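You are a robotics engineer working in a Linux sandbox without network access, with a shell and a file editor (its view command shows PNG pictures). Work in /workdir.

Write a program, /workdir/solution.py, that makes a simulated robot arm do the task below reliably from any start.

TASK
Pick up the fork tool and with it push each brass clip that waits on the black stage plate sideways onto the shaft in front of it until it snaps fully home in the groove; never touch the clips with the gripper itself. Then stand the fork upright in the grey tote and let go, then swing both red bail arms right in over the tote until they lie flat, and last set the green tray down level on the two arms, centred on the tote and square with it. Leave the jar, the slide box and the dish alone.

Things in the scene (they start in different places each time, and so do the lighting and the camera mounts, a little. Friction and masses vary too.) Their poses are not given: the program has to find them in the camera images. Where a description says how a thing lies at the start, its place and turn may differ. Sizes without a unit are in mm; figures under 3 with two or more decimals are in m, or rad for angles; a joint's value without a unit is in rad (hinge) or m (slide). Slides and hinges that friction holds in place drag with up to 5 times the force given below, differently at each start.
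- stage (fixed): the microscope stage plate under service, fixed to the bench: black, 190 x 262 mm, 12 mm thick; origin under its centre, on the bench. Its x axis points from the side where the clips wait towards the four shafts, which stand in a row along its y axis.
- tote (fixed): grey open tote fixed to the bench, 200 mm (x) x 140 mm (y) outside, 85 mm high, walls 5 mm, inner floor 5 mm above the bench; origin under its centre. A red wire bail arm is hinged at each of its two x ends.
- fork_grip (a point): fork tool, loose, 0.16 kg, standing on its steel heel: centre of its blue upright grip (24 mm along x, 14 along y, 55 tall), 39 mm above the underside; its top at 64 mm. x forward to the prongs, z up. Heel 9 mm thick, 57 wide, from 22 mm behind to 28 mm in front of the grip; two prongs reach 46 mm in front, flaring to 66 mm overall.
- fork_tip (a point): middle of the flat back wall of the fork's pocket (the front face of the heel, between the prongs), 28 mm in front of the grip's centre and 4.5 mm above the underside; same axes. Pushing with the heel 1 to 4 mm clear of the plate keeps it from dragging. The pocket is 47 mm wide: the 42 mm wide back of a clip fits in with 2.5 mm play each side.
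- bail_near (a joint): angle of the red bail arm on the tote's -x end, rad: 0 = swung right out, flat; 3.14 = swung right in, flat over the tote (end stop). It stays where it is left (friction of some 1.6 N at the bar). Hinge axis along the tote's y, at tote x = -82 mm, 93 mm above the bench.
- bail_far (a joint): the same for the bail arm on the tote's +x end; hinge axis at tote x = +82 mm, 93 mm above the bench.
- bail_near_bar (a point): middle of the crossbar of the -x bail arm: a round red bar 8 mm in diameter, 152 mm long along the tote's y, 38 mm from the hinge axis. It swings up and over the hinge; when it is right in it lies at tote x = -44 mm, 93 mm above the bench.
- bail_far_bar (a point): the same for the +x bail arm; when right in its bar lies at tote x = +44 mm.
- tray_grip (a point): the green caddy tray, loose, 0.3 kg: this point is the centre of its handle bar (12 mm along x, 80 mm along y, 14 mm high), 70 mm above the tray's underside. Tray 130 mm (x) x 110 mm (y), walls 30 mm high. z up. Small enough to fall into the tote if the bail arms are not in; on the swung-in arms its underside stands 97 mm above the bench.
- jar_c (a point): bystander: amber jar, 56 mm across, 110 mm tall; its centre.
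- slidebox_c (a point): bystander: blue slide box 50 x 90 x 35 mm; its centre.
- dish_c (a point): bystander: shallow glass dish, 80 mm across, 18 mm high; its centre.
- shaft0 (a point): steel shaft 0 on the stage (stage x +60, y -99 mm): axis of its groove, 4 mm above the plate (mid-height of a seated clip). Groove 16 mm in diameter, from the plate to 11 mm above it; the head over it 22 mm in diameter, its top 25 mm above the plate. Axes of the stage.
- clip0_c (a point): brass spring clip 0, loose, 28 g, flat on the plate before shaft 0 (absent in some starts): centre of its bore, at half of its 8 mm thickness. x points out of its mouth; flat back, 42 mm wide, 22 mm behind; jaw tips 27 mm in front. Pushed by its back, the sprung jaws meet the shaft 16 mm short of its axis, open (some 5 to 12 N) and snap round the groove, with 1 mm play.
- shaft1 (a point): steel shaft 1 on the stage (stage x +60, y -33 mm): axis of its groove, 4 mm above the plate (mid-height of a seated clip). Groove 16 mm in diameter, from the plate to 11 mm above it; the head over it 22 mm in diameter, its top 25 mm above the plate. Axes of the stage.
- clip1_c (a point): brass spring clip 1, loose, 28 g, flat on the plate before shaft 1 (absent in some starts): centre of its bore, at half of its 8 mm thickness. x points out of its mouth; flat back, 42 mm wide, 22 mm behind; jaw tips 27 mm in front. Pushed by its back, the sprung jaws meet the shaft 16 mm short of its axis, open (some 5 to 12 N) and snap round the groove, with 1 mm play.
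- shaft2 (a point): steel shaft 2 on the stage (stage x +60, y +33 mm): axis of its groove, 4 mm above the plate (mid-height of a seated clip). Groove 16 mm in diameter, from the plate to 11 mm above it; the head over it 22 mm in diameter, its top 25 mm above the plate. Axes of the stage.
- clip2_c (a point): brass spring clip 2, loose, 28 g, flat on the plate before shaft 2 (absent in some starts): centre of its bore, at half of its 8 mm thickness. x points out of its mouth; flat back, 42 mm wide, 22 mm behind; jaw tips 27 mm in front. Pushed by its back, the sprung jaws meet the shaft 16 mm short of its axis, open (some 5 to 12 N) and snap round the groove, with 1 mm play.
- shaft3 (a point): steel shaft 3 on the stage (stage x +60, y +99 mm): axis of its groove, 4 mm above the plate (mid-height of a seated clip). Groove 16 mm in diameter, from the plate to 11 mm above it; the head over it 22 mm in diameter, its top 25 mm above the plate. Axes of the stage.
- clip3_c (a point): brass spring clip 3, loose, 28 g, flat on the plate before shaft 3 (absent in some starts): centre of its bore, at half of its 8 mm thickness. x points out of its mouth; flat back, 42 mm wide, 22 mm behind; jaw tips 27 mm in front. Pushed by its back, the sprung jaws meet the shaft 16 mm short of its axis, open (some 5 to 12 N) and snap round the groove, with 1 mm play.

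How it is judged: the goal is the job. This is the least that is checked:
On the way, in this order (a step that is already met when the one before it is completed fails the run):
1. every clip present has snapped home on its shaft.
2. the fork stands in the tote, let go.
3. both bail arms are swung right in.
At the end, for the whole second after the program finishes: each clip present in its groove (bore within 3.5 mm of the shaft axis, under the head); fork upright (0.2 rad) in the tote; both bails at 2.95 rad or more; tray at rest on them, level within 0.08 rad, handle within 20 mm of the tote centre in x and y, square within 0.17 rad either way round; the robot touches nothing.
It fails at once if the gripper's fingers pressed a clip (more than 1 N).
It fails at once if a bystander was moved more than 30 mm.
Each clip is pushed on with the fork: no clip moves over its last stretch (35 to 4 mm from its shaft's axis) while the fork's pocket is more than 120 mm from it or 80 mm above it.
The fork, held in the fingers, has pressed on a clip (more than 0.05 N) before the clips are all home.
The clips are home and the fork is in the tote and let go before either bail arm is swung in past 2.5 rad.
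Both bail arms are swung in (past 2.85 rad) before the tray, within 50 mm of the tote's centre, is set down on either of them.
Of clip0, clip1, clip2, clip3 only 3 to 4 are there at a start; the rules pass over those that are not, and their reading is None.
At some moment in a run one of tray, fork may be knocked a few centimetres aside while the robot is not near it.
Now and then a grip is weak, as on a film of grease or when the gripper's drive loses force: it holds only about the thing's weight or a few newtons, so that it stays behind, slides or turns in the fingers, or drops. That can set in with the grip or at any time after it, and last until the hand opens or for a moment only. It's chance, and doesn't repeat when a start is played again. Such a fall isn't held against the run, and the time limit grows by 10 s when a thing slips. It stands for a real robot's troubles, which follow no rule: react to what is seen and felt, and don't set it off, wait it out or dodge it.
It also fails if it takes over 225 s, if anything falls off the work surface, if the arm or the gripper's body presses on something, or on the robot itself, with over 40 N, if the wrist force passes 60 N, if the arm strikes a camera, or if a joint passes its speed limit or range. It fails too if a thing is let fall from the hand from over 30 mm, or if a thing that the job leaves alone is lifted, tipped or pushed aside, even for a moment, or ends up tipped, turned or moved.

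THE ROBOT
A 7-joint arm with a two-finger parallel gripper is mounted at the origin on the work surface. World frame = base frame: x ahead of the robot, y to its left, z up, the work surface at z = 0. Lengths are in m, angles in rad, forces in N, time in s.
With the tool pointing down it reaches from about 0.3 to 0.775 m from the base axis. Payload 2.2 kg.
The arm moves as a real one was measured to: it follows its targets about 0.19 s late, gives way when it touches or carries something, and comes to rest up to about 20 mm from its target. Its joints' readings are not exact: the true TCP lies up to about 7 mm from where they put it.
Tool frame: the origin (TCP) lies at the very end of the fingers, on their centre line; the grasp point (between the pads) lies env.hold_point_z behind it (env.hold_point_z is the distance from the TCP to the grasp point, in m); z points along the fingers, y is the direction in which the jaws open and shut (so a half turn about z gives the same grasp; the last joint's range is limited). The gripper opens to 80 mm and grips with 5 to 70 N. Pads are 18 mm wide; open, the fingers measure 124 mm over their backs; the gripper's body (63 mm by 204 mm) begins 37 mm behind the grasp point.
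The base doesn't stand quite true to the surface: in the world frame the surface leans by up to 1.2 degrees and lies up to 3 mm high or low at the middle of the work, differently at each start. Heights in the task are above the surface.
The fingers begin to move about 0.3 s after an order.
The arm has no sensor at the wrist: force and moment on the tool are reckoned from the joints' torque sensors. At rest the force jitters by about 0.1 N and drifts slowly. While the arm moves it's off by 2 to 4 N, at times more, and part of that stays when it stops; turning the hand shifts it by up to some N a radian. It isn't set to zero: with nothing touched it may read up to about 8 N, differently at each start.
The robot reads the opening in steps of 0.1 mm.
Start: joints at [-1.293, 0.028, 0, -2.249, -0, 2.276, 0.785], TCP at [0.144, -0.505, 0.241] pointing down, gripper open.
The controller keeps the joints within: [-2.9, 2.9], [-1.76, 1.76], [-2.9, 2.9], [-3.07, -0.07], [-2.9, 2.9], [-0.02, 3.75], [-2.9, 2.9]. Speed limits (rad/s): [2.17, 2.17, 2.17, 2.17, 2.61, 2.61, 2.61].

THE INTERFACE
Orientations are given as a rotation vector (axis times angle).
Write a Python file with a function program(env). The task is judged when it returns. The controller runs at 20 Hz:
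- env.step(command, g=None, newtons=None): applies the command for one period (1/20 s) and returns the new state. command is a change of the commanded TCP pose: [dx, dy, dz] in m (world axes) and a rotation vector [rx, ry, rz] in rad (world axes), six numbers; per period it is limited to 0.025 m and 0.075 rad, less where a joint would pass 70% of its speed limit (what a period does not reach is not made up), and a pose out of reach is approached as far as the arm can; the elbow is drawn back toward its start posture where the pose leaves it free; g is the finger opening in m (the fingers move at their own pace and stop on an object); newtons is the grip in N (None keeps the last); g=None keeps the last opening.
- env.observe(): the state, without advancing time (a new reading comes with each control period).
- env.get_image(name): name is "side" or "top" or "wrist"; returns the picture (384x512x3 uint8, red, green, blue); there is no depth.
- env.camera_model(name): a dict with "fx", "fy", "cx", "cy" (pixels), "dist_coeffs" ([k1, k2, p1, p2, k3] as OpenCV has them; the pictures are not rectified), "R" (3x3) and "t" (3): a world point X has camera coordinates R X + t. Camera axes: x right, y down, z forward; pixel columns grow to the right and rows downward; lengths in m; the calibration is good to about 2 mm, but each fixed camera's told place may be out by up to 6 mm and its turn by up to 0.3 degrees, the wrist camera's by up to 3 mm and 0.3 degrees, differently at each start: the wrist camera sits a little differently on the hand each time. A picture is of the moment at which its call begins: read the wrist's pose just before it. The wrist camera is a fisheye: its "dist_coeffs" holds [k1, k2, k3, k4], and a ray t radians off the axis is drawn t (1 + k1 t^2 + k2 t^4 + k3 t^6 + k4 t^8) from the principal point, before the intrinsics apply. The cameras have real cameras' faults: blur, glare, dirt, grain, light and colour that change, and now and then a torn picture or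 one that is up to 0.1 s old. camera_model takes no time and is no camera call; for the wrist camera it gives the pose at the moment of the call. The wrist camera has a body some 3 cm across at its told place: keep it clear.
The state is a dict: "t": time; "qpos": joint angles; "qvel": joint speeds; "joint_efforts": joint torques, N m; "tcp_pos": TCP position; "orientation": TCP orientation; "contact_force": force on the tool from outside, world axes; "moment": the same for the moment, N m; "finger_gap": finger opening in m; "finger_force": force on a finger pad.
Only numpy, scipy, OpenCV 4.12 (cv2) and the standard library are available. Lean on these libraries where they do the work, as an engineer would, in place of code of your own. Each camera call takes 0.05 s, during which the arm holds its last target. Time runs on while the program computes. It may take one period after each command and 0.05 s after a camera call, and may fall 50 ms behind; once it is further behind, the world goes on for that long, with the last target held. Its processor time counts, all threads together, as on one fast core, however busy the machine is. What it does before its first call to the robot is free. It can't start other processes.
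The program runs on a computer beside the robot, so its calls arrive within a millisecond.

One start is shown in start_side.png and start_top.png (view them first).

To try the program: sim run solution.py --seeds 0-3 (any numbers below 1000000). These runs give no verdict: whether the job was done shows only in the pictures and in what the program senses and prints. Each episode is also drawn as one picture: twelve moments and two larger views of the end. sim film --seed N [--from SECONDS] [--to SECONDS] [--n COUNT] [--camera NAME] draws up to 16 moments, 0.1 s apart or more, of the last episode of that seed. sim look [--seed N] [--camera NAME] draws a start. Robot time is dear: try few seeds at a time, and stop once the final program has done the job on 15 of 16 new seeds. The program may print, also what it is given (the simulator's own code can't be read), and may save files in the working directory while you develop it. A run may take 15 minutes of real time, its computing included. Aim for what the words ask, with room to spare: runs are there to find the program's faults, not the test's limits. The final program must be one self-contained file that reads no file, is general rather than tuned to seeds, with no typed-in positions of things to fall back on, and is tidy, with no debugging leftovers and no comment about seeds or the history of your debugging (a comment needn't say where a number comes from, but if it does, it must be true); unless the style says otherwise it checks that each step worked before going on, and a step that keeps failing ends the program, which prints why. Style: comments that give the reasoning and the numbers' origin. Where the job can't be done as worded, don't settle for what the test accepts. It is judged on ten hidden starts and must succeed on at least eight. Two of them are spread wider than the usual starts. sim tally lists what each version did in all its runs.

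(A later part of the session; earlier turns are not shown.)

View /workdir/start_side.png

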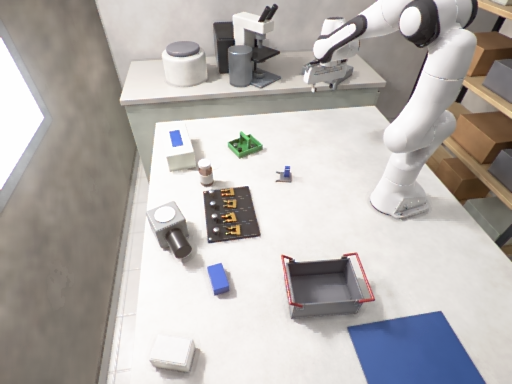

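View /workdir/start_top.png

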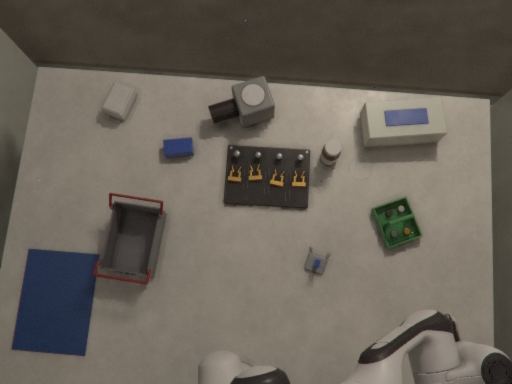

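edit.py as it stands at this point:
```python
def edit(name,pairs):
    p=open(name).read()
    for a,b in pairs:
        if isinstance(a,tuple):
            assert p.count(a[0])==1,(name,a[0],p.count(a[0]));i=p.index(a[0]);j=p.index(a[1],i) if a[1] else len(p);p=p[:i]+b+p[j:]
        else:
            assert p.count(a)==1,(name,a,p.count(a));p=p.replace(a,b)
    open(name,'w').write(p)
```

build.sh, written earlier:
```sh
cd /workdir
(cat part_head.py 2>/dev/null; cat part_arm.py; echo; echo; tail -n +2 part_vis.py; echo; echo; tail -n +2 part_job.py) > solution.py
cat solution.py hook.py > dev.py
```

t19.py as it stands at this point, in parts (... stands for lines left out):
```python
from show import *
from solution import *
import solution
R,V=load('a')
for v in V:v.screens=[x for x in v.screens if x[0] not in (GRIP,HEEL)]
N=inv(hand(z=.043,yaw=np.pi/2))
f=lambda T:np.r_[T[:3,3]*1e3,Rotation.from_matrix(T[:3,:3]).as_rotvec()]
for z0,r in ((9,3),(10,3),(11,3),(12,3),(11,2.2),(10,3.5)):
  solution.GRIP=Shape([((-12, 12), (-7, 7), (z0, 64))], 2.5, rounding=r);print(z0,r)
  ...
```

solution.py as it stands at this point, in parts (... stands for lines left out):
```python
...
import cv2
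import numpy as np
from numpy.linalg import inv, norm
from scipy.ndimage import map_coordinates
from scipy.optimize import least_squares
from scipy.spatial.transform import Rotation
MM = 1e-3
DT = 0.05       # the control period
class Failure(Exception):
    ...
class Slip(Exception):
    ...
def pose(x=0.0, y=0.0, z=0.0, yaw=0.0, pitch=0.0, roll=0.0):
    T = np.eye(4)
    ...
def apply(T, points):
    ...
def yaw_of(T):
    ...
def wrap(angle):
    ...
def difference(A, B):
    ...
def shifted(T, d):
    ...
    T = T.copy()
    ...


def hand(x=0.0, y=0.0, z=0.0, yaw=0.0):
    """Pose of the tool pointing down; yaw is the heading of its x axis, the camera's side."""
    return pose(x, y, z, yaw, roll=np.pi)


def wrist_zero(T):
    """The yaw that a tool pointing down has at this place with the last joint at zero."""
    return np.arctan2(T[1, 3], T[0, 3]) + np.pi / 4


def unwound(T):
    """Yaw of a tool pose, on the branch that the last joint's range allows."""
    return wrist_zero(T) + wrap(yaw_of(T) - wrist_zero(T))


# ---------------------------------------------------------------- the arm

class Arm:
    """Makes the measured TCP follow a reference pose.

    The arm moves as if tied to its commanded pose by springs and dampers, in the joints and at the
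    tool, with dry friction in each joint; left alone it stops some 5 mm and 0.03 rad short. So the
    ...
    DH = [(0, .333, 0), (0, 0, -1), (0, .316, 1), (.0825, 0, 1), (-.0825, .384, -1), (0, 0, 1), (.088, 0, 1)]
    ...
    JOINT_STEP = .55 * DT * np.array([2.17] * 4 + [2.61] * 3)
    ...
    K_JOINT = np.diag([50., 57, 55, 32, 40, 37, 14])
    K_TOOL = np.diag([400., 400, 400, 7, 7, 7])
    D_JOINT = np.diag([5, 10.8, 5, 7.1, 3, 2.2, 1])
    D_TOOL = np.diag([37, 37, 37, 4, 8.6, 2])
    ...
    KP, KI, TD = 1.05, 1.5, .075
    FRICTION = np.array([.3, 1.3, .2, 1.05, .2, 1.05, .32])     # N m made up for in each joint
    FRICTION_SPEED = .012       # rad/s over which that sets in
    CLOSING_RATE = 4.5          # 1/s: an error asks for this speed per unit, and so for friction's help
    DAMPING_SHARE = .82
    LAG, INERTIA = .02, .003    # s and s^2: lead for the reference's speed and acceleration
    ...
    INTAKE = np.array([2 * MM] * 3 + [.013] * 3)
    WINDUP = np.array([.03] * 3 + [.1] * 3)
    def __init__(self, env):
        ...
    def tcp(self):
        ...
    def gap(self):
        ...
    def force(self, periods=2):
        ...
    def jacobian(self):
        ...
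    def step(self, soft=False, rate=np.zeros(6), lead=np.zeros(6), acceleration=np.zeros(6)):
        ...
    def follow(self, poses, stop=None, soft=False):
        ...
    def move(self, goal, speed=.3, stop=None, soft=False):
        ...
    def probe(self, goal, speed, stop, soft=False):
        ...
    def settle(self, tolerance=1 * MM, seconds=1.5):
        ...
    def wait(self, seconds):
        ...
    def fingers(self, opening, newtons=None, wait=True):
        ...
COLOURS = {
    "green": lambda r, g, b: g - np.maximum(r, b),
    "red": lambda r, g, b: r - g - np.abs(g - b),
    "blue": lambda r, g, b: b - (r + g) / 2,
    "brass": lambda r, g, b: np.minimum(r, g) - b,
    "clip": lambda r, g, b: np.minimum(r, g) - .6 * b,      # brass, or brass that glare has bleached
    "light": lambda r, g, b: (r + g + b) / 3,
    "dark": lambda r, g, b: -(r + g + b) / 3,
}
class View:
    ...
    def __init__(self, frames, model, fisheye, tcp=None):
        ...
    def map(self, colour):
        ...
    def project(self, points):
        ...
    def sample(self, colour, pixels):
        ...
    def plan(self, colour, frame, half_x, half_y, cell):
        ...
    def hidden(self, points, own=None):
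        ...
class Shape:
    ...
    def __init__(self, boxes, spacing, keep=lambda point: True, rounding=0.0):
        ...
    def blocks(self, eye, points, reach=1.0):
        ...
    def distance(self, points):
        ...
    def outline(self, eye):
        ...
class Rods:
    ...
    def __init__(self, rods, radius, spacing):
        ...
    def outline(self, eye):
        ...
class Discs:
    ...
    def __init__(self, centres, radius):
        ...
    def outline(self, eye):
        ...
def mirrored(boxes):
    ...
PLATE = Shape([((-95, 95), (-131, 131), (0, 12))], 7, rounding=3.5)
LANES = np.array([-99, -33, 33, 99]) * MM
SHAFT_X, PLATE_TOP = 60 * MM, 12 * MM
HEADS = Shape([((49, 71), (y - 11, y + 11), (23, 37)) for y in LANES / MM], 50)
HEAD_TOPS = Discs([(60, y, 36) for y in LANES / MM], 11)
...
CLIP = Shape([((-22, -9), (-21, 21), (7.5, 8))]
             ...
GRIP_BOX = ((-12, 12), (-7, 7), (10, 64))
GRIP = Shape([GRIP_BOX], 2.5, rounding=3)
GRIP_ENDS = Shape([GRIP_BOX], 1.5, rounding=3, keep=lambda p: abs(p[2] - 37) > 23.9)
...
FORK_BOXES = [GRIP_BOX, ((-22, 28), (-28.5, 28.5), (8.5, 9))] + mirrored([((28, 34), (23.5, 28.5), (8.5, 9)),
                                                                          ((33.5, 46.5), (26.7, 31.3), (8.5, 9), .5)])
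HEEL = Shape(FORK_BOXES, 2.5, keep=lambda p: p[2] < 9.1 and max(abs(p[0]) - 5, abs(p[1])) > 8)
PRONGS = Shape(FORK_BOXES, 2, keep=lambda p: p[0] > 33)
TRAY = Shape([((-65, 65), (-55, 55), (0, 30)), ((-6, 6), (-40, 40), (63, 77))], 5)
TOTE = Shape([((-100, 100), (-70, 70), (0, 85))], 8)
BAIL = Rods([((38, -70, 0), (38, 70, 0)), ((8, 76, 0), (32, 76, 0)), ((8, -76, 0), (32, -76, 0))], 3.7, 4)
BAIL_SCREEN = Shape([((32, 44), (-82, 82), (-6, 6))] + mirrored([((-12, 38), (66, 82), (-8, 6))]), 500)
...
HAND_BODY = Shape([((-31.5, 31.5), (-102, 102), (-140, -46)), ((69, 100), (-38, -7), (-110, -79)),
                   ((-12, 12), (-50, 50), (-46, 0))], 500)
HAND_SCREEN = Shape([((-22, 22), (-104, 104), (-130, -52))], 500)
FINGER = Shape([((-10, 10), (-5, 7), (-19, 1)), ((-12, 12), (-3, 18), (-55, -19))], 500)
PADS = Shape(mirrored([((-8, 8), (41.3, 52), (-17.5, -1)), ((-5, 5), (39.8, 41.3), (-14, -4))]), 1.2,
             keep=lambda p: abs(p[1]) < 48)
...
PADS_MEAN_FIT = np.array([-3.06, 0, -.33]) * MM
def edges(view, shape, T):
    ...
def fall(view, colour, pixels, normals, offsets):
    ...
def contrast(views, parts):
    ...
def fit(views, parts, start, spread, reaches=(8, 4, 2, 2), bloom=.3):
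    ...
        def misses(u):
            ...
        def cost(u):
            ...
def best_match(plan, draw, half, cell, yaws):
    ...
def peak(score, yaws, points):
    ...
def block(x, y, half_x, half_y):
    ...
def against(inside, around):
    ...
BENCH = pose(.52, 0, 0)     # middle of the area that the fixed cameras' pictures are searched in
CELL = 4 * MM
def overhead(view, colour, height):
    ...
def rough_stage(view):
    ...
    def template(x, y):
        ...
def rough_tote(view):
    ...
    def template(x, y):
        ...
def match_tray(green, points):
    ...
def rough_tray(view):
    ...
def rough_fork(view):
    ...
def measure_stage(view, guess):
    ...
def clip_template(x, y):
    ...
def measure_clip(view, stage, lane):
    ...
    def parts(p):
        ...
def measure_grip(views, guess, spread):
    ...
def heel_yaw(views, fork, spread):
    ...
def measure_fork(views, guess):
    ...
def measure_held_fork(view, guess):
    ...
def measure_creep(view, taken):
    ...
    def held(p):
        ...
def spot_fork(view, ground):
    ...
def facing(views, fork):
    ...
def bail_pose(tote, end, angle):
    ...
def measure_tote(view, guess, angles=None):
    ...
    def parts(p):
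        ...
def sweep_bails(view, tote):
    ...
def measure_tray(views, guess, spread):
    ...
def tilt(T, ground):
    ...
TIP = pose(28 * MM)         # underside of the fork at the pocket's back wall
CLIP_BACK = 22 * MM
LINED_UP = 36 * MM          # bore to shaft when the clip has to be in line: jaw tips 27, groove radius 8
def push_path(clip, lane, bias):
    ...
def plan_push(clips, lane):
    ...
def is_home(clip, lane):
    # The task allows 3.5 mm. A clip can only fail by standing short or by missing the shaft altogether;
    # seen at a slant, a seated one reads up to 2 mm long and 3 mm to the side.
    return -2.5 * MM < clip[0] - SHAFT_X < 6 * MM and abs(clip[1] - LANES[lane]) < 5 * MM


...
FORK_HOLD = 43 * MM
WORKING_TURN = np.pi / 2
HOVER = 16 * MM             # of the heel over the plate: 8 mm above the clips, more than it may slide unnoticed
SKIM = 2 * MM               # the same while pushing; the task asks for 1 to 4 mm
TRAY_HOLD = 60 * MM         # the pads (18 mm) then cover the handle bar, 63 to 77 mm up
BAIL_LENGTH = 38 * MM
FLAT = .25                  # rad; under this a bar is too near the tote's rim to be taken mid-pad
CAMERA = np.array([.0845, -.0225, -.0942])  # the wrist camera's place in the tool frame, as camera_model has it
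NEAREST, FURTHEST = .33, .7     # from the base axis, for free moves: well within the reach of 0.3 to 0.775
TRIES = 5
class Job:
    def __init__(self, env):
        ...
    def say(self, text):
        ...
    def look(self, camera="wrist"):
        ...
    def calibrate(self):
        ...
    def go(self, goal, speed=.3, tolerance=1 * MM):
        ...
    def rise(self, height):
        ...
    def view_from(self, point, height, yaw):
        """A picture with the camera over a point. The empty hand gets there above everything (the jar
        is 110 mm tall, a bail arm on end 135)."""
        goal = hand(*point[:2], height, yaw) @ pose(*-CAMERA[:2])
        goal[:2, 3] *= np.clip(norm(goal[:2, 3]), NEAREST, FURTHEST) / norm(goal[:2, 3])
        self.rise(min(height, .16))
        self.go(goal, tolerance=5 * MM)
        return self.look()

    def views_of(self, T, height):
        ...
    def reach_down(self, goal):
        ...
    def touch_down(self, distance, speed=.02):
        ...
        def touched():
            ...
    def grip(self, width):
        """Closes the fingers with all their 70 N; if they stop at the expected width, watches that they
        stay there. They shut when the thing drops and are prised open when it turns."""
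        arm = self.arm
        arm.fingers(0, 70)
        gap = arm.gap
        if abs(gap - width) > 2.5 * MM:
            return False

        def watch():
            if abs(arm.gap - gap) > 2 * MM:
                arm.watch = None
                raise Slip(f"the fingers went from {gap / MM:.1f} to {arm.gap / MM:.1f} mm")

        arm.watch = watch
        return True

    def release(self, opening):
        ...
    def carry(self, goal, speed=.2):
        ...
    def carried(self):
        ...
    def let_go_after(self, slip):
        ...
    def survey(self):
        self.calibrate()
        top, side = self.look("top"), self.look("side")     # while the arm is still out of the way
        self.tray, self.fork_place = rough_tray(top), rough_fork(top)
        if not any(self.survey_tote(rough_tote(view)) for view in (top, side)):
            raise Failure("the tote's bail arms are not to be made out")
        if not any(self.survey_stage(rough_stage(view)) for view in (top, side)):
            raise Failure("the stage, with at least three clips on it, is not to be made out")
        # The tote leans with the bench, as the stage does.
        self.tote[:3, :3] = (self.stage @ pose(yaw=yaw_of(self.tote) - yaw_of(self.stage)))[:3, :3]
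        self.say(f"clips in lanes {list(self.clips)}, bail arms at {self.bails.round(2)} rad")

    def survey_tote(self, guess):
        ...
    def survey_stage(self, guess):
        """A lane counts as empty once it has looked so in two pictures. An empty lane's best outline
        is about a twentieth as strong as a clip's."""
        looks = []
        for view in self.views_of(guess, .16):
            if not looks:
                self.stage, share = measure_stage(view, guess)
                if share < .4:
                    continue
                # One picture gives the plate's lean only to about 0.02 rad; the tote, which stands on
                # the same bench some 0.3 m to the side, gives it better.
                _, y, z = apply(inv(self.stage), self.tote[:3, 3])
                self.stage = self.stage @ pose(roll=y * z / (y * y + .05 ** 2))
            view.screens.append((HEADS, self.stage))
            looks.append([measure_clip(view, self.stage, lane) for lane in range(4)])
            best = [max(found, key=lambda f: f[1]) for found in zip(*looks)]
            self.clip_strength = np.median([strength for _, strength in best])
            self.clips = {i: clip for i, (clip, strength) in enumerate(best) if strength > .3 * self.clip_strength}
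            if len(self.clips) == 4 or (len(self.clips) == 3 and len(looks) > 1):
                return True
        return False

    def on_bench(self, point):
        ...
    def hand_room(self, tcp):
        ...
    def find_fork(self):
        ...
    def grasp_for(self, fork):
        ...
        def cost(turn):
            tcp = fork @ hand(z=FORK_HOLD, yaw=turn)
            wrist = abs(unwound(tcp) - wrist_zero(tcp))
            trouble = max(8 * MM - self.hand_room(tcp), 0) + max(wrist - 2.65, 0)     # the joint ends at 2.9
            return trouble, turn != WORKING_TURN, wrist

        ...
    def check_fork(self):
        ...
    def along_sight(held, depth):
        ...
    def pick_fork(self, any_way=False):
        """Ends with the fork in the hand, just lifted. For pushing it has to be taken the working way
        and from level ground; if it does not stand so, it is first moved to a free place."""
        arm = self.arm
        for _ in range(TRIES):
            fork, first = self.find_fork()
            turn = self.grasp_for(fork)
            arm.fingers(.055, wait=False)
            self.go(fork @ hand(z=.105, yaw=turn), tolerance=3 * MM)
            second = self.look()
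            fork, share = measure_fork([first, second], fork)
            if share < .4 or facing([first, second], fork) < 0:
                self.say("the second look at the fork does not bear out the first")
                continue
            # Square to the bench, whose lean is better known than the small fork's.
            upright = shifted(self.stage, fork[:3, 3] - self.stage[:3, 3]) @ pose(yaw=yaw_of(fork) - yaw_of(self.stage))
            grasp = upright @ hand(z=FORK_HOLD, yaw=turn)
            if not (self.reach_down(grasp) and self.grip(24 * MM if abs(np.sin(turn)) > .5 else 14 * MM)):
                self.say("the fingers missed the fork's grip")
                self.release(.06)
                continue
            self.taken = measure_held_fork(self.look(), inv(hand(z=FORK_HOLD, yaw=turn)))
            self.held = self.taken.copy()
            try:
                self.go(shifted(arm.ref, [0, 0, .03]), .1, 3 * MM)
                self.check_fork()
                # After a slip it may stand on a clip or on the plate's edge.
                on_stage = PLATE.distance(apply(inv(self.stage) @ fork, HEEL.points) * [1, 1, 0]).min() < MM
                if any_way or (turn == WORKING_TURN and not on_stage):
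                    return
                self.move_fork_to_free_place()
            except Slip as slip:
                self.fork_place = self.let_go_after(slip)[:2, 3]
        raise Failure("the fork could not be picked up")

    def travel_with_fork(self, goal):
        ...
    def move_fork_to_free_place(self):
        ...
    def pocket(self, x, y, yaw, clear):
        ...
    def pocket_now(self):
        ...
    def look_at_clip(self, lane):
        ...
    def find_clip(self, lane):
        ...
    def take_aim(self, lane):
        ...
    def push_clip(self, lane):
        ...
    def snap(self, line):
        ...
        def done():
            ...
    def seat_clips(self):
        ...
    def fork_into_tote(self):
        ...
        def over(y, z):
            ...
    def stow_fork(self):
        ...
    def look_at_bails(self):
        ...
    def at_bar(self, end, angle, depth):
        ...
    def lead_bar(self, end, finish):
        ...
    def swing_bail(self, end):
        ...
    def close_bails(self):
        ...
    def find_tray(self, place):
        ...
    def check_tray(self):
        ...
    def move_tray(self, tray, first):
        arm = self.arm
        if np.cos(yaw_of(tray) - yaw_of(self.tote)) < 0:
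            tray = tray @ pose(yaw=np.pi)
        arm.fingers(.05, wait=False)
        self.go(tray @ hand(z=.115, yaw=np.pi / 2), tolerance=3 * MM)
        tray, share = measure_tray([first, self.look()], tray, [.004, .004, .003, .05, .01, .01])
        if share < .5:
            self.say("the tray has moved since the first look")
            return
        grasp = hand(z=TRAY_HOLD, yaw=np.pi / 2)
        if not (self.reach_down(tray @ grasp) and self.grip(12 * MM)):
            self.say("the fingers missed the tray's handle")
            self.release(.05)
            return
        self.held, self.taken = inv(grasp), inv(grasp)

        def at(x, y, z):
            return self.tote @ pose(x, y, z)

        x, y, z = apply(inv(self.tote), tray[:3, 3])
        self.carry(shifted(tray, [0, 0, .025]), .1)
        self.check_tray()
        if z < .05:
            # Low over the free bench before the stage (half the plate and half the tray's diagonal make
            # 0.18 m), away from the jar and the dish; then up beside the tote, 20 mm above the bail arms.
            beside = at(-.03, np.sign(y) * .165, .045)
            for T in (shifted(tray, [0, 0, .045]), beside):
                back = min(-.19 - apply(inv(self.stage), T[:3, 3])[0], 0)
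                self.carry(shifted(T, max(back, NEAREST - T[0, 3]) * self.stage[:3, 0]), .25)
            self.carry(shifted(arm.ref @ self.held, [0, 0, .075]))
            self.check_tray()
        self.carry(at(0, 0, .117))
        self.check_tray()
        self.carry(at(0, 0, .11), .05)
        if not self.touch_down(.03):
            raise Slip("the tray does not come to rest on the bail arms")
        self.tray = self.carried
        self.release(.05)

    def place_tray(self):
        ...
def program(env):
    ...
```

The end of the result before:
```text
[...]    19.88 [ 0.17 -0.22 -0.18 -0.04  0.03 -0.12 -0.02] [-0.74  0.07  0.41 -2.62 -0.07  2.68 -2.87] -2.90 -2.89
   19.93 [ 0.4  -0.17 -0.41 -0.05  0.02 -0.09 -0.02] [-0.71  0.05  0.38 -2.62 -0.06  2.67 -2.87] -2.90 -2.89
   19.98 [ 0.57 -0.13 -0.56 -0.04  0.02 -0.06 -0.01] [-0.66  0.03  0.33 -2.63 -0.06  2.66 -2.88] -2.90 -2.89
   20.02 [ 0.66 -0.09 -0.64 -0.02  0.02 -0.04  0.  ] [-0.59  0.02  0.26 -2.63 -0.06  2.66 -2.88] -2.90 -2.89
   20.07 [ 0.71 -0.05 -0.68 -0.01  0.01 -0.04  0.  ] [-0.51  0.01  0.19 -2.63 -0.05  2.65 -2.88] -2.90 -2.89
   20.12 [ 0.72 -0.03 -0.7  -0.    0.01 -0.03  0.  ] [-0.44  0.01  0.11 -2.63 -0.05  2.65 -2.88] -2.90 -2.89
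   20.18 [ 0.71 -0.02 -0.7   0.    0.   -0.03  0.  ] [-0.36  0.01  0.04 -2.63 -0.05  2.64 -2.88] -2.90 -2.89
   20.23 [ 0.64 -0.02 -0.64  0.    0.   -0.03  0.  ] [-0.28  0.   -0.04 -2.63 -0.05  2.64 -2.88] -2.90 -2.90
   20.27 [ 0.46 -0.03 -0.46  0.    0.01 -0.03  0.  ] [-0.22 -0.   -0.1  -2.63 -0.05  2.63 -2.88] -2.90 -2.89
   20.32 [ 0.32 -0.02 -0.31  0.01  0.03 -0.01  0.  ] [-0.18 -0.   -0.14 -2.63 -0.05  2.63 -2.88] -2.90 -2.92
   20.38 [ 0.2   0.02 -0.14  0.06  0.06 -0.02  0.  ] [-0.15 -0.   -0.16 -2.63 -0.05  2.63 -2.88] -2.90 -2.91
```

```bash
cd /workdir && python3 - <<'E'
from edit import edit
edit('part_arm.py',[
(('def wrist_zero','# ---------------------------------------------------------------- the arm'),'''def twist(T):
    """How far the last joint is turned from the middle of its range (2.9 rad either way) with the tool
    pointing down at this pose. At the middle, the tool's yaw is 45 degrees more than its bearing."""
    return wrap(yaw_of(T) - np.arctan2(T[1, 3], T[0, 3]) - np.pi / 4)


def unwound(T):
    """Yaw of a tool pose, on the branch that the last joint's range allows."""
    return np.arctan2(T[1, 3], T[0, 3]) + np.pi / 4 + twist(T)


'''),
])
edit('part_job.py',[
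('''        is 110 mm tall, a bail arm on end 135)."""
        goal = hand(*point[:2], height, yaw) @ pose(*-CAMERA[:2])
''','''        is 110 mm tall, a bail arm on end 135). The yaw gives way if the last joint nears its end."""
        turned = twist(hand(*point[:2], height, yaw))
        goal = hand(*point[:2], height, yaw - turned + np.clip(turned, -2, 2)) @ pose(*-CAMERA[:2])
'''),
('''            wrist = abs(unwound(tcp) - wrist_zero(tcp))
            trouble = max(8 * MM - self.hand_room(tcp), 0) + max(wrist - 2.65, 0)     # the joint ends at 2.9
            return trouble, turn != WORKING_TURN, wrist
''','''            trouble = max(8 * MM - self.hand_room(tcp), 0) + max(abs(twist(tcp)) - MOST_TWIST, 0)
            return trouble, turn != WORKING_TURN, abs(twist(tcp))
'''),
('TRIES = 5\n','MOST_TWIST = 2.5            # of the last joint in a grasp; near its end the elbow swings to make up for it\nTRIES = 5\n'),
('''        arm = self.arm
        if np.cos(yaw_of(tray) - yaw_of(self.tote)) < 0:
            tray = tray @ pose(yaw=np.pi)
''','''        arm, grasp = self.arm, hand(z=TRAY_HOLD, yaw=np.pi / 2)
        # Either way round will do: the one with less to turn, if the last joint allows it.
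        tray = min((tray, tray @ pose(yaw=np.pi)),
                   key=lambda T: (abs(twist(T @ grasp)) > MOST_TWIST, abs(wrap(yaw_of(T) - yaw_of(self.tote)))))
'''),
('''        grasp = hand(z=TRAY_HOLD, yaw=np.pi / 2)
        if not (self.reach_down(tray''','''        if not (self.reach_down(tray'''),
])
E
sh build.sh; awk 'length>120{print FILENAME": "FNR": "length}' solution.py; python3 -c "import solution"; sim run solution.py --seeds 1000-1003
```

```text
seed 1000: ran (126.75 s, 1.15 s of it while the program computed)
  peaks (forces smoothed over 0.04 s; joint_speed as a share of its limit): {'wrist_N': 21.11, 'joint_speed': 0.44}
  printed:
       8.2 s  clips in lanes [0, 1, 2, 3], bail arms at [0.18 0.68] rad
      30.4 s  clip 0 lies 1.6 mm from its shaft's axis
      43.9 s  clip 1 lies 2.3 mm from its shaft's axis
      56.9 s  clip 2 lies 2.5 mm from its shaft's axis
      68.4 s  clip 3 lies 2.6 mm from its shaft's axis
      79.0 s  the fork stands in the tote
     101.6 s  bail arms at [3.17 3.11] rad
     125.3 s  the tray rests on the arms, 6.1 mm off centre, 0.00 rad askew
     125.3 s  done
seed 1001: ran (117.32 s, 0.97 s of it while the program computed)
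  peaks (forces smoothed over 0.04 s; joint_speed as a share of its limit): {'wrist_N': 19.81, 'joint_speed': 0.51}
  printed:
       7.7 s  clips in lanes [0, 1, 2, 3], bail arms at [0.36 0.29] rad
      28.9 s  clip 0 lies 2.0 mm from its shaft's axis
      41.3 s  clip 1 lies 1.7 mm from its shaft's axis
      52.2 s  clip 2 lies 1.7 mm from its shaft's axis
      63.6 s  clip 3 lies 3.2 mm from its shaft's axis
      74.0 s  the fork stands in the tote
      95.8 s  bail arms at [3.18 3.13] rad
     115.9 s  the tray rests on the arms, 3.7 mm off centre, 0.00 rad askew
     115.9 s  done
seed 1002: ran (119.26 s, 0.91 s of it while the program computed)
  peaks (forces smoothed over 0.04 s; joint_speed as a share of its limit): {'wrist_N': 22.59, 'joint_speed': 0.46}
  printed:
       7.5 s  clips in lanes [0, 1, 2, 3], bail arms at [0.53 0.68] rad
      27.7 s  clip 0 lies 0.7 mm from its shaft's axis
      41.1 s  clip 1 lies 1.1 mm from its shaft's axis
      52.6 s  clip 2 lies 1.9 mm from its shaft's axis
      65.3 s  clip 3 lies 3.0 mm from its shaft's axis
      76.0 s  the fork stands in the tote
      97.5 s  bail arms at [3.18 3.14] rad
     117.9 s  the tray rests on the arms, 4.7 mm off centre, 0.00 rad askew
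     117.9 s  done
seed 1003: ran (107.96 s, 1.26 s of it while the program computed)
  peaks (forces smoothed over 0.04 s; joint_speed as a share of its limit): {'wrist_N': 22.41, 'joint_speed': 0.44}
  printed:
       8.8 s  clips in lanes [0, 2, 3], bail arms at [0.42 0.37] rad
      29.1 s  clip 0 lies 1.1 mm from its shaft's axis
      40.4 s  clip 2 lies 0.9 mm from its shaft's axis
      53.2 s  clip 3 lies 0.4 mm from its shaft's axis
      63.8 s  the fork stands in the tote
      85.9 s  bail arms at [3.19 3.13] rad
     106.5 s  the tray rests on the arms, 3.6 mm off centre, 0.00 rad askew
     106.5 s  done
seed 1000 drawn, picture: /workdir/pics/film_134_1000.png
seed 1001 drawn, picture: /workdir/pics/film_134_1001.png
seed 1002 drawn, picture: /workdir/pics/film_134_1002.png
seed 1003 drawn, picture: /workdir/pics/film_134_1003.png
4 run
```

```bash
cd /workdir && python3 - <<'E'
from edit import edit
edit('part_job.py',[
(('                # One picture gives the plate','            view.screens.append((HEADS, self.stage))'),''),
('''        # The tote leans with the bench, as the stage does.
''','''        # One picture gives the stage's sideways lean only to about 0.02 rad; the tote, which stands on the
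        # same bench some 0.3 m to the side, gives it better. The tote then takes the lean from the stage.
        _, y, z = apply(inv(self.stage), self.tote[:3, 3])
        self.stage = self.stage @ pose(roll=y * z / max(y * y, .1 ** 2))
'''),
])
E
sh build.sh; sed -n '/def survey(self/,/def on_bench/p' solution.py
```

View /workdir/pics/film_134_1001.png

```text
    def survey(self):
        self.calibrate()
        top, side = self.look("top"), self.look("side")     # while the arm is still out of the way
        self.tray, self.fork_place = rough_tray(top), rough_fork(top)
        if not any(self.survey_tote(rough_tote(view)) for view in (top, side)):
            raise Failure("the tote's bail arms are not to be made out")
        if not any(self.survey_stage(rough_stage(view)) for view in (top, side)):
            raise Failure("the stage, with at least three clips on it, is not to be made out")
        # One picture gives the stage's sideways lean only to about 0.02 rad; the tote, which stands on the
        # same bench some 0.3 m to the side, gives it better. The tote then takes the lean from the stage.
        _, y, z = apply(inv(self.stage), self.tote[:3, 3])
        self.stage = self.stage @ pose(roll=y * z / max(y * y, .1 ** 2))
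        self.tote[:3, :3] = (self.stage @ pose(yaw=yaw_of(self.tote) - yaw_of(self.stage)))[:3, :3]
        self.say(f"clips in lanes {list(self.clips)}, bail arms at {self.bails.round(2)} rad")

    def survey_tote(self, guess):
        for view in self.views_of(guess, .22):
            self.tote, self.bails, share = measure_tote(view, guess)
            if share > .5:
                return True
        return False

    def survey_stage(self, guess):
        """A lane counts as empty once it has looked so in two pictures. An empty lane's best outline
        is about a twentieth as strong as a clip's."""
        looks = []
        for view in self.views_of(guess, .16):
            if not looks:
                self.stage, share = measure_stage(view, guess)
                if share < .4:
                    continue
            view.screens.append((HEADS, self.stage))
            looks.append([measure_clip(view, self.stage, lane) for lane in range(4)])
            best = [max(found, key=lambda f: f[1]) for found in zip(*looks)]
            self.clip_strength = np.median([strength for _, strength in best])
            self.clips = {i: clip for i, (clip, strength) in enumerate(best) if strength > .3 * self.clip_strength}
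            if len(self.clips) == 4 or (len(self.clips) == 3 and len(looks) > 1):
                return True
        return False

    def on_bench(self, point):
```

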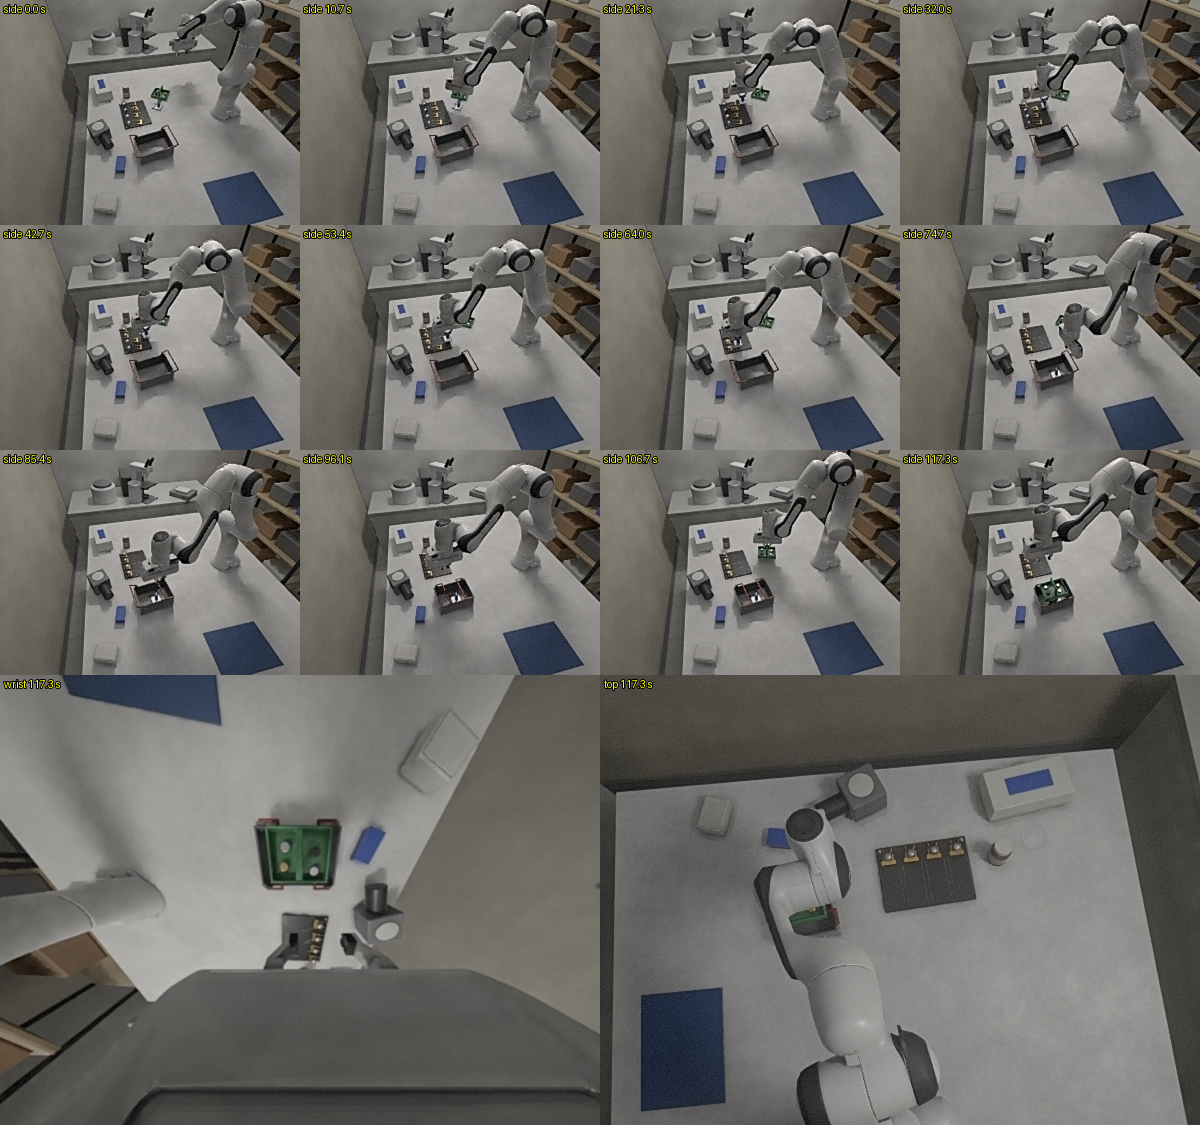

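```bash
cd /workdir && md5sum solution.py; sim run solution.py --seeds 2000-2003
```

```text
5f7a8aba2545a64e238787087f950a2b  solution.py
seed 2000: ran (121.35 s, 0.9 s of it while the program computed)
  peaks (forces smoothed over 0.04 s; joint_speed as a share of its limit): {'wrist_N': 23.18, 'joint_speed': 0.49}
  printed:
       7.3 s  clips in lanes [0, 1, 2, 3], bail arms at [0.31 0.35] rad
      30.2 s  clip 0 lies 1.6 mm from its shaft's axis
      41.8 s  clip 1 lies 1.4 mm from its shaft's axis
      55.0 s  clip 2 lies 1.2 mm from its shaft's axis
      67.7 s  clip 3 lies 0.8 mm from its shaft's axis
      78.5 s  the fork stands in the tote
     100.7 s  bail arms at [3.16 3.1 ] rad
     119.9 s  the tray rests on the arms, 3.5 mm off centre, 0.00 rad askew
     119.9 s  done
seed 2001: ran (135.2 s, 1.1 s of it while the program computed)
  peaks (forces smoothed over 0.04 s; joint_speed as a share of its limit): {'wrist_N': 20.05, 'joint_speed': 0.46}
  printed:
       7.9 s  clips in lanes [0, 1, 2, 3], bail arms at [0.16 0.08] rad
      28.0 s  clip 0 lies 1.0 mm from its shaft's axis
      39.4 s  clip 1 lies 1.1 mm from its shaft's axis
      52.0 s  clip 2 lies 2.0 mm from its shaft's axis
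      65.1 s  clip 3 lies 2.4 mm from its shaft's axis
      76.1 s  the fork stands in the tote
     103.3 s  bail arms at [3.2  3.11] rad
     113.2 s  slip: the fingers went from 11.4 to 9.0 mm
     133.7 s  the tray rests on the arms, 4.0 mm off centre, 0.01 rad askew
     133.7 s  done
seed 2002: ran (110.7 s, 0.95 s of it while the program computed)
  peaks (forces smoothed over 0.04 s; joint_speed as a share of its limit): {'wrist_N': 26.43, 'joint_speed': 0.48}
  printed:
       9.0 s  clips in lanes [0, 1, 3], bail arms at [0.4  0.18] rad
      29.1 s  clip 0 lies 0.9 mm from its shaft's axis
      41.1 s  clip 1 lies 0.7 mm from its shaft's axis
      52.7 s  clip 3 lies 0.7 mm from its shaft's axis
      63.3 s  the fork stands in the tote
      89.0 s  bail arms at [3.15 3.13] rad
     109.2 s  the tray rests on the arms, 4.2 mm off centre, 0.00 rad askew
     109.2 s  done
seed 2003: ran (110.11 s, 0.76 s of it while the program computed)
  peaks (forces smoothed over 0.04 s; joint_speed as a share of its limit): {'wrist_N': 21.8, 'joint_speed': 0.44}
  printed:
       8.3 s  clips in lanes [0, 1, 3], bail arms at [0.02 0.27] rad
      27.8 s  clip 0 lies 0.6 mm from its shaft's axis
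      40.9 s  clip 1 lies 0.6 mm from its shaft's axis
      53.1 s  clip 3 lies 0.9 mm from its shaft's axis
      64.0 s  the fork stands in the tote
      89.2 s  bail arms at [3.19 3.12] rad
     108.7 s  the tray rests on the arms, 4.2 mm off centre, 0.01 rad askew
     108.7 s  done
seed 2000 drawn, picture: /workdir/pics/film_138_2000.png
seed 2001 drawn, picture: /workdir/pics/film_138_2001.png
seed 2002 drawn, picture: /workdir/pics/film_138_2002.png
seed 2003 drawn, picture: /workdir/pics/film_138_2003.png
4 run
```

```bash
cd /workdir && sim run solution.py --seeds 2004-2007
```

```text
seed 2004: ran (108.07 s, 0.87 s of it while the program computed)
  peaks (forces smoothed over 0.04 s; joint_speed as a share of its limit): {'wrist_N': 25.79, 'joint_speed': 0.47}
  printed:
       8.9 s  clips in lanes [0, 1, 2], bail arms at [0.47 0.65] rad
      29.6 s  clip 0 lies 0.6 mm from its shaft's axis
      40.8 s  clip 1 lies 1.8 mm from its shaft's axis
      52.8 s  clip 2 lies 2.2 mm from its shaft's axis
      64.0 s  the fork stands in the tote
      85.9 s  bail arms at [3.16 3.14] rad
     106.7 s  the tray rests on the arms, 3.5 mm off centre, 0.00 rad askew
     106.7 s  done
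seed 2005: ran (114.47 s, 0.87 s of it while the program computed)
  peaks (forces smoothed over 0.04 s; joint_speed as a share of its limit): {'wrist_N': 22.78, 'joint_speed': 0.51}
  printed:
       7.7 s  clips in lanes [0, 1, 2, 3], bail arms at [0.53 0.6 ] rad
      28.2 s  clip 0 lies 1.5 mm from its shaft's axis
      39.6 s  clip 1 lies 1.6 mm from its shaft's axis
      50.5 s  clip 2 lies 1.6 mm from its shaft's axis
      61.7 s  clip 3 lies 2.4 mm from its shaft's axis
      72.1 s  the fork stands in the tote
      93.6 s  bail arms at [3.18 3.13] rad
     113.1 s  the tray rests on the arms, 5.2 mm off centre, 0.01 rad askew
     113.1 s  done
seed 2006: ran (106.42 s, 0.72 s of it while the program computed)
  peaks (forces smoothed over 0.04 s; joint_speed as a share of its limit): {'wrist_N': 27.97, 'joint_speed': 0.44}
  printed:
       9.2 s  clips in lanes [0, 1, 3], bail arms at [0.32 0.53] rad
      29.9 s  clip 0 lies 0.6 mm from its shaft's axis
      40.5 s  clip 1 lies 1.3 mm from its shaft's axis
      51.2 s  clip 3 lies 0.1 mm from its shaft's axis
      61.2 s  the fork stands in the tote
      83.6 s  bail arms at [3.18 3.13] rad
     105.0 s  the tray rests on the arms, 3.8 mm off centre, 0.01 rad askew
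     105.0 s  done
seed 2007: ran (124.84 s, 0.79 s of it while the program computed)
  peaks (forces smoothed over 0.04 s; joint_speed as a share of its limit): {'wrist_N': 25.69, 'joint_speed': 0.57}
  printed:
       7.0 s  clips in lanes [0, 1, 2, 3], bail arms at [0.35 0.27] rad
      28.2 s  clip 0 lies 1.2 mm from its shaft's axis
      38.8 s  clip 1 lies 1.6 mm from its shaft's axis
      49.4 s  clip 2 lies 1.5 mm from its shaft's axis
      60.8 s  clip 3 lies 3.8 mm from its shaft's axis
      71.5 s  the fork stands in the tote
      95.8 s  bail arms at [3.19 3.12] rad
     104.4 s  slip: the fingers went from 11.6 to 9.0 mm
     123.4 s  the tray rests on the arms, 5.2 mm off centre, 0.01 rad askew
     123.4 s  done
seed 2004 drawn, picture: /workdir/pics/film_142_2004.png
seed 2005 drawn, picture: /workdir/pics/film_142_2005.png
seed 2006 drawn, picture: /workdir/pics/film_142_2006.png
seed 2007 drawn, picture: /workdir/pics/film_142_2007.png
4 run
```

```bash
cd /workdir && sim film --seed 2007 --from 55 --to 63 --n 4 --camera wrist; python3 - <<'E'
import cv2,glob,os
f=max(glob.glob('pics/part_*2007*'),key=os.path.getmtime);a=cv2.imread(f);print(f,a.shape)
b=cv2.imread('pics/film_142_2007.png');print(b.shape)
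cv2.imwrite('m.png',cv2.resize(b[790:950,800:1020],None,fx=6,fy=6,interpolation=cv2.INTER_CUBIC));cv2.imwrite('m1.png',cv2.resize(a,None,fx=1.6,fy=1.6,interpolation=cv2.INTER_CUBIC))
E
```

View /workdir/m.png

View /workdir/m1.png

```text
picture: /workdir/pics/part_1_2007.png
pics/part_1_2007.png (900, 1200, 3)
(1125, 1200, 3)
```

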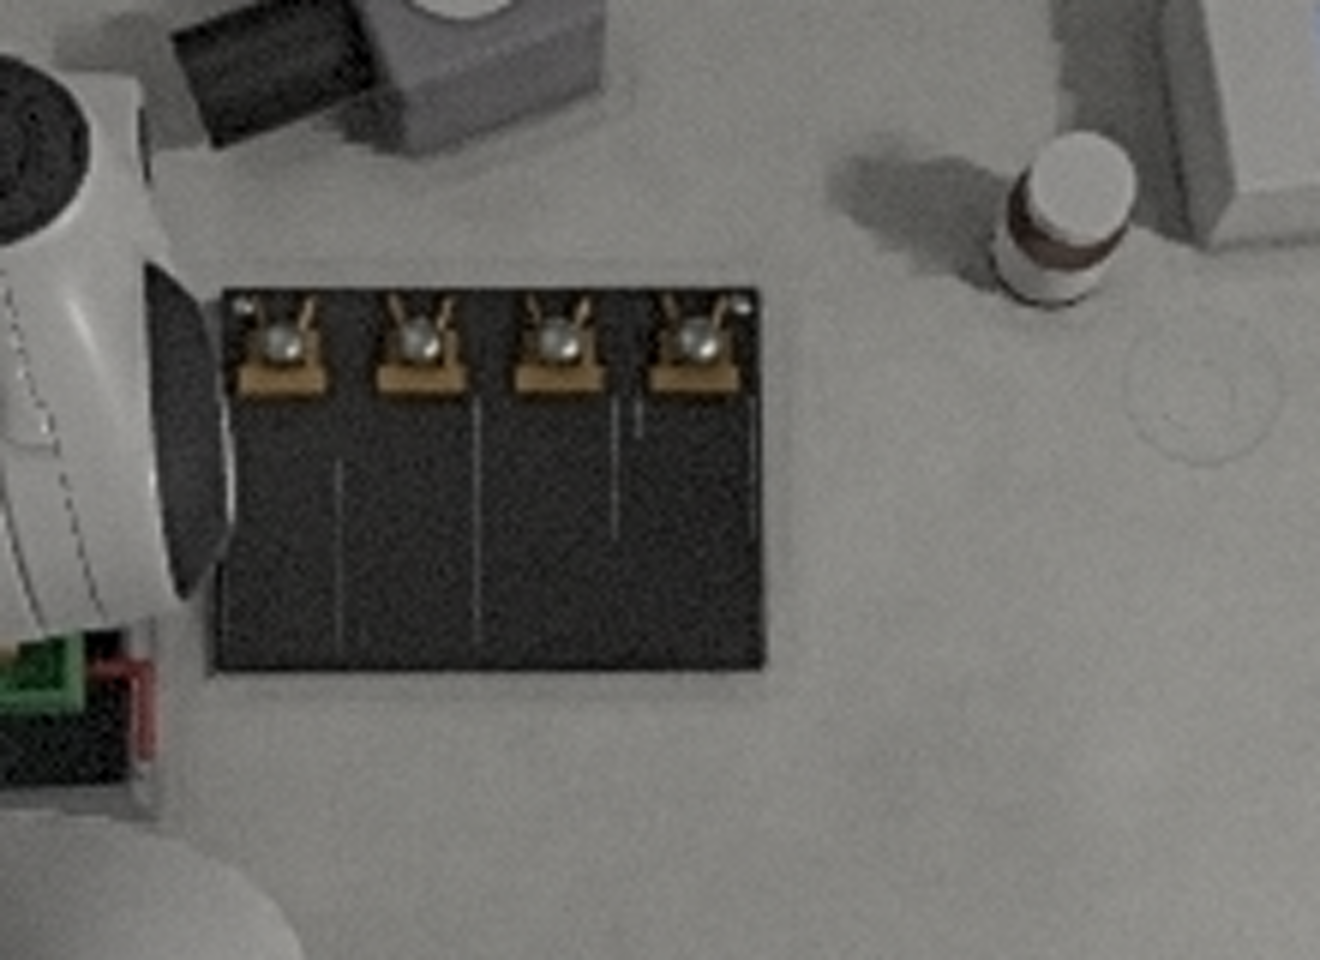

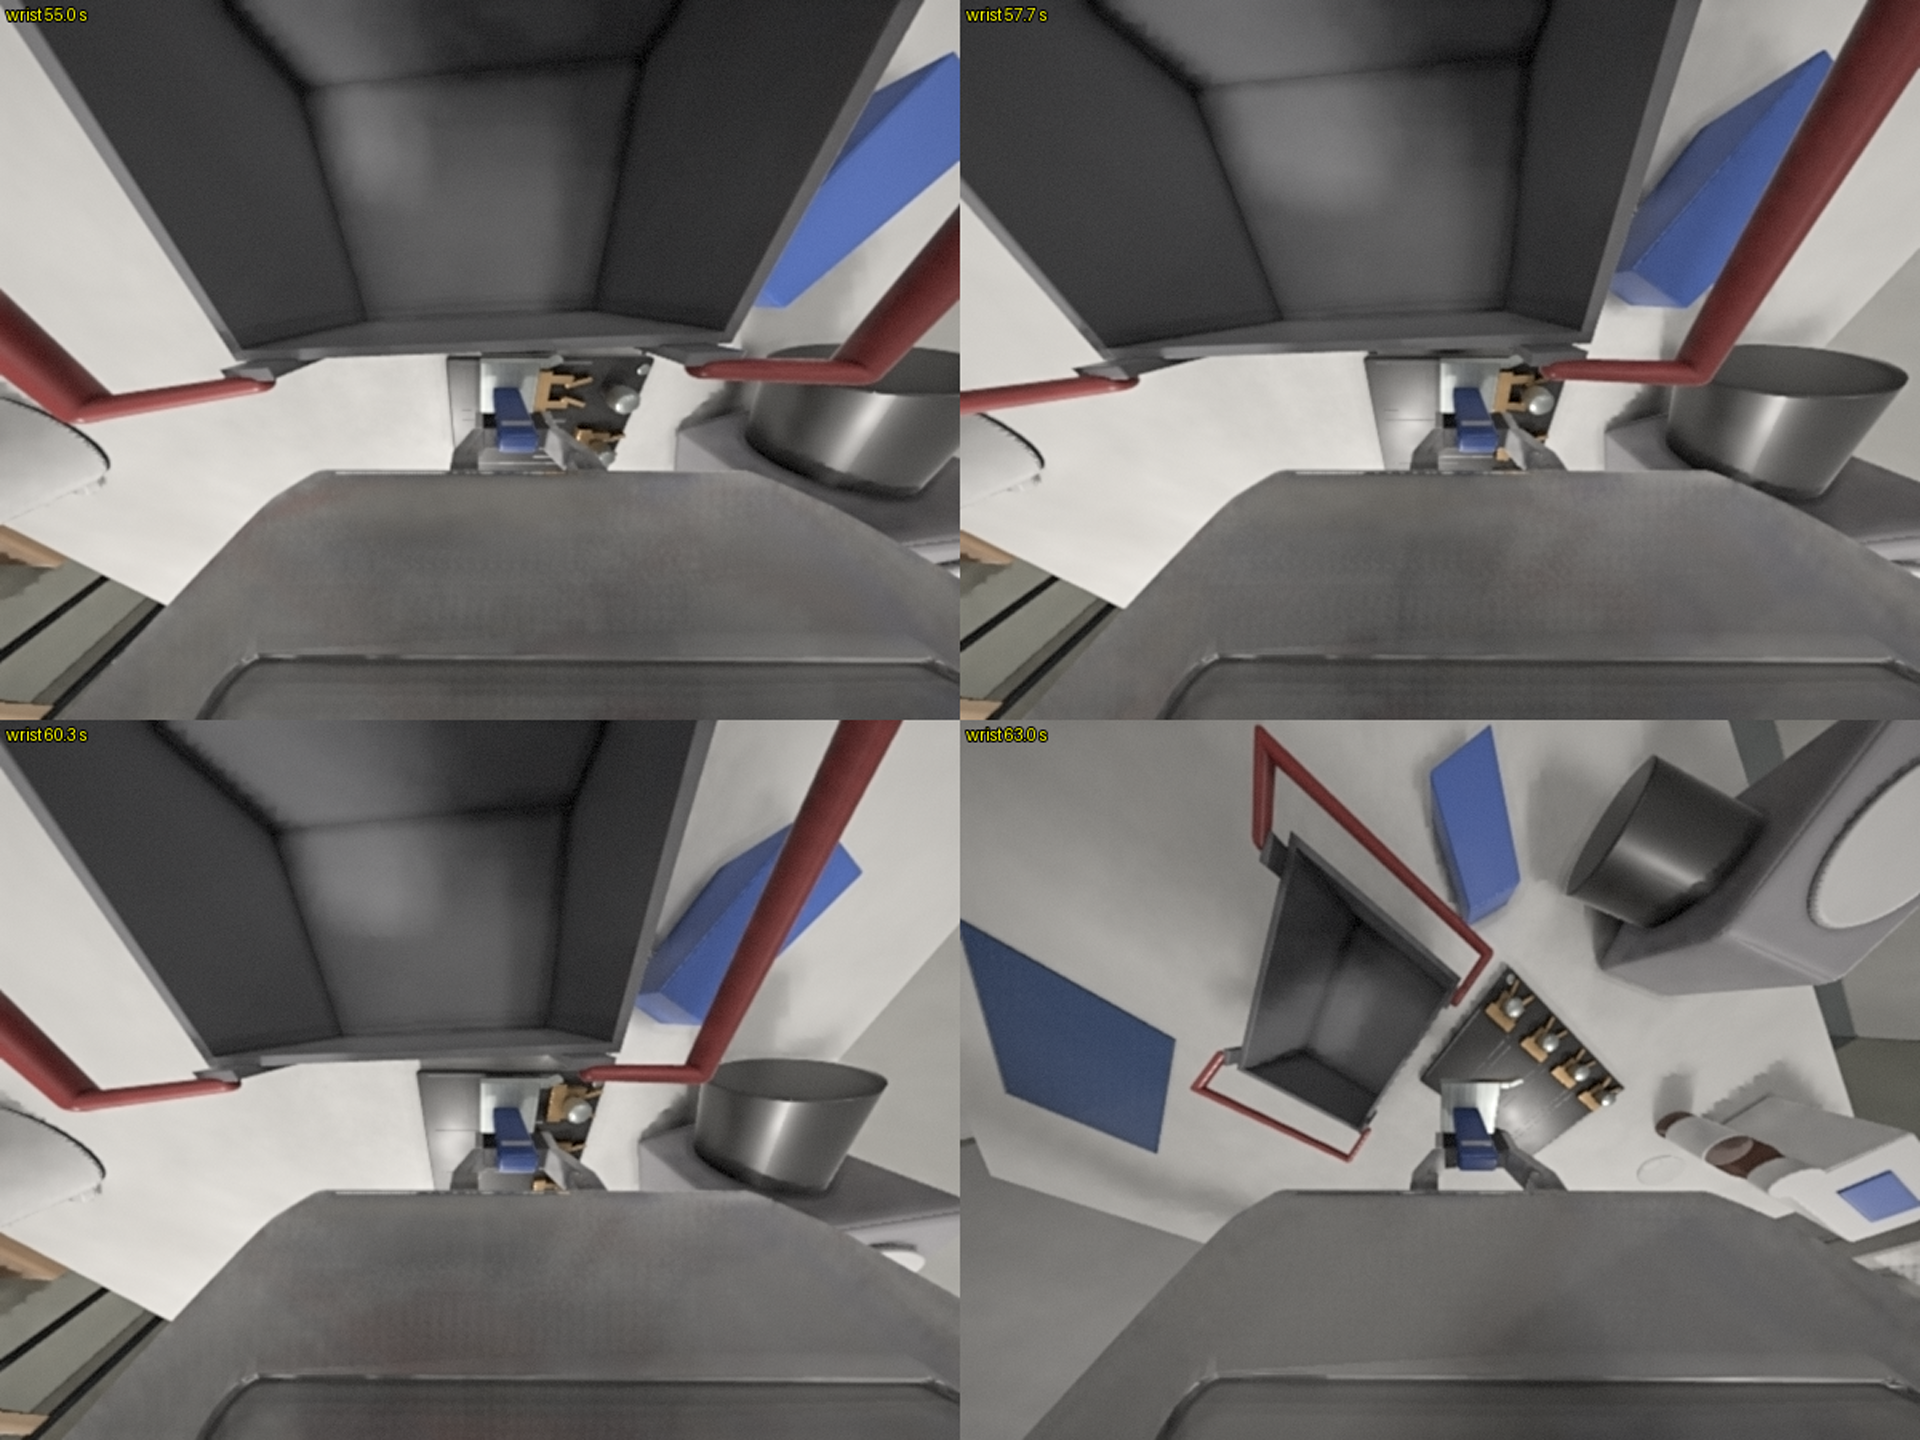

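```bash
cd /workdir && cp solution.py before.py && python3 - <<'E'
from edit import edit
edit('part_job.py',[
('''    # seen at a slant, a seated one reads up to 2 mm long and 3 mm to the side.
''','''    # seen at a slant and half hidden, a seated one reads a little long and up to some 4 mm to the side.
''')])
E
sh build.sh; python3 -c "
import ast;print(ast.dump(ast.parse(open('before.py').read()))==ast.dump(ast.parse(open('solution.py').read())))"; sim run solution.py --seeds 2008-2011
```

```text
True
seed 2008: ran (106.66 s, 1.16 s of it while the program computed)
  peaks (forces smoothed over 0.04 s; joint_speed as a share of its limit): {'wrist_N': 20.84, 'joint_speed': 0.48}
  printed:
       9.2 s  clips in lanes [0, 2, 3], bail arms at [0.71 0.39] rad
      29.9 s  clip 0 lies 1.2 mm from its shaft's axis
      42.6 s  clip 2 lies 1.9 mm from its shaft's axis
      54.5 s  clip 3 lies 1.4 mm from its shaft's axis
      65.1 s  the fork stands in the tote
      86.4 s  bail arms at [3.19 3.12] rad
     105.2 s  the tray rests on the arms, 3.8 mm off centre, 0.01 rad askew
     105.2 s  done
seed 2009: ran (121.72 s, 1.18 s of it while the program computed)
  peaks (forces smoothed over 0.04 s; joint_speed as a share of its limit): {'wrist_N': 28.04, 'joint_speed': 0.5}
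  printed:
       7.5 s  clips in lanes [0, 1, 2, 3], bail arms at [0.72 0.24] rad
      28.3 s  clip 0 lies 1.4 mm from its shaft's axis
      40.0 s  clip 1 lies 1.5 mm from its shaft's axis
      51.8 s  clip 2 lies 1.8 mm from its shaft's axis
      64.0 s  clip 3 lies 1.6 mm from its shaft's axis
      74.5 s  the fork stands in the tote
      99.0 s  bail arms at [3.16 3.16] rad
     120.3 s  the tray rests on the arms, 3.2 mm off centre, 0.00 rad askew
     120.3 s  done
seed 2010: ran (121.97 s, 1.12 s of it while the program computed)
  peaks (forces smoothed over 0.04 s; joint_speed as a share of its limit): {'wrist_N': 22.48, 'joint_speed': 0.48}
  printed:
       8.0 s  clips in lanes [0, 1, 2, 3], bail arms at [0.07 0.35] rad
      30.3 s  clip 0 lies 0.6 mm from its shaft's axis
      43.3 s  clip 1 lies 1.9 mm from its shaft's axis
      54.7 s  clip 2 lies 2.1 mm from its shaft's axis
      65.1 s  clip 3 lies 2.0 mm from its shaft's axis
      75.8 s  the fork stands in the tote
     100.6 s  bail arms at [3.15 3.12] rad
     120.6 s  the tray rests on the arms, 3.1 mm off centre, 0.01 rad askew
     120.6 s  done
seed 2011: ran (68.78 s, 1.18 s of it while the program computed)
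  peaks (forces smoothed over 0.04 s; joint_speed as a share of its limit): {'wrist_N': 14.75, 'joint_speed': 0.46}
  printed:
       9.2 s  clips in lanes [1, 2, 3], bail arms at [0.4  0.44] rad
      30.9 s  clip 1 lies 1.9 mm from its shaft's axis
      41.8 s  clip 2 lies 0.5 mm from its shaft's axis
      55.1 s  clip 3 lies 0.6 mm from its shaft's axis
      67.4 s  stopped: no upright fork is to be seen
seed 2008 drawn, picture: /workdir/pics/film_146_2008.png
seed 2009 drawn, picture: /workdir/pics/film_146_2009.png
seed 2010 drawn, picture: /workdir/pics/film_146_2010.png
seed 2011 drawn, picture: /workdir/pics/film_146_2011.png
4 run
```

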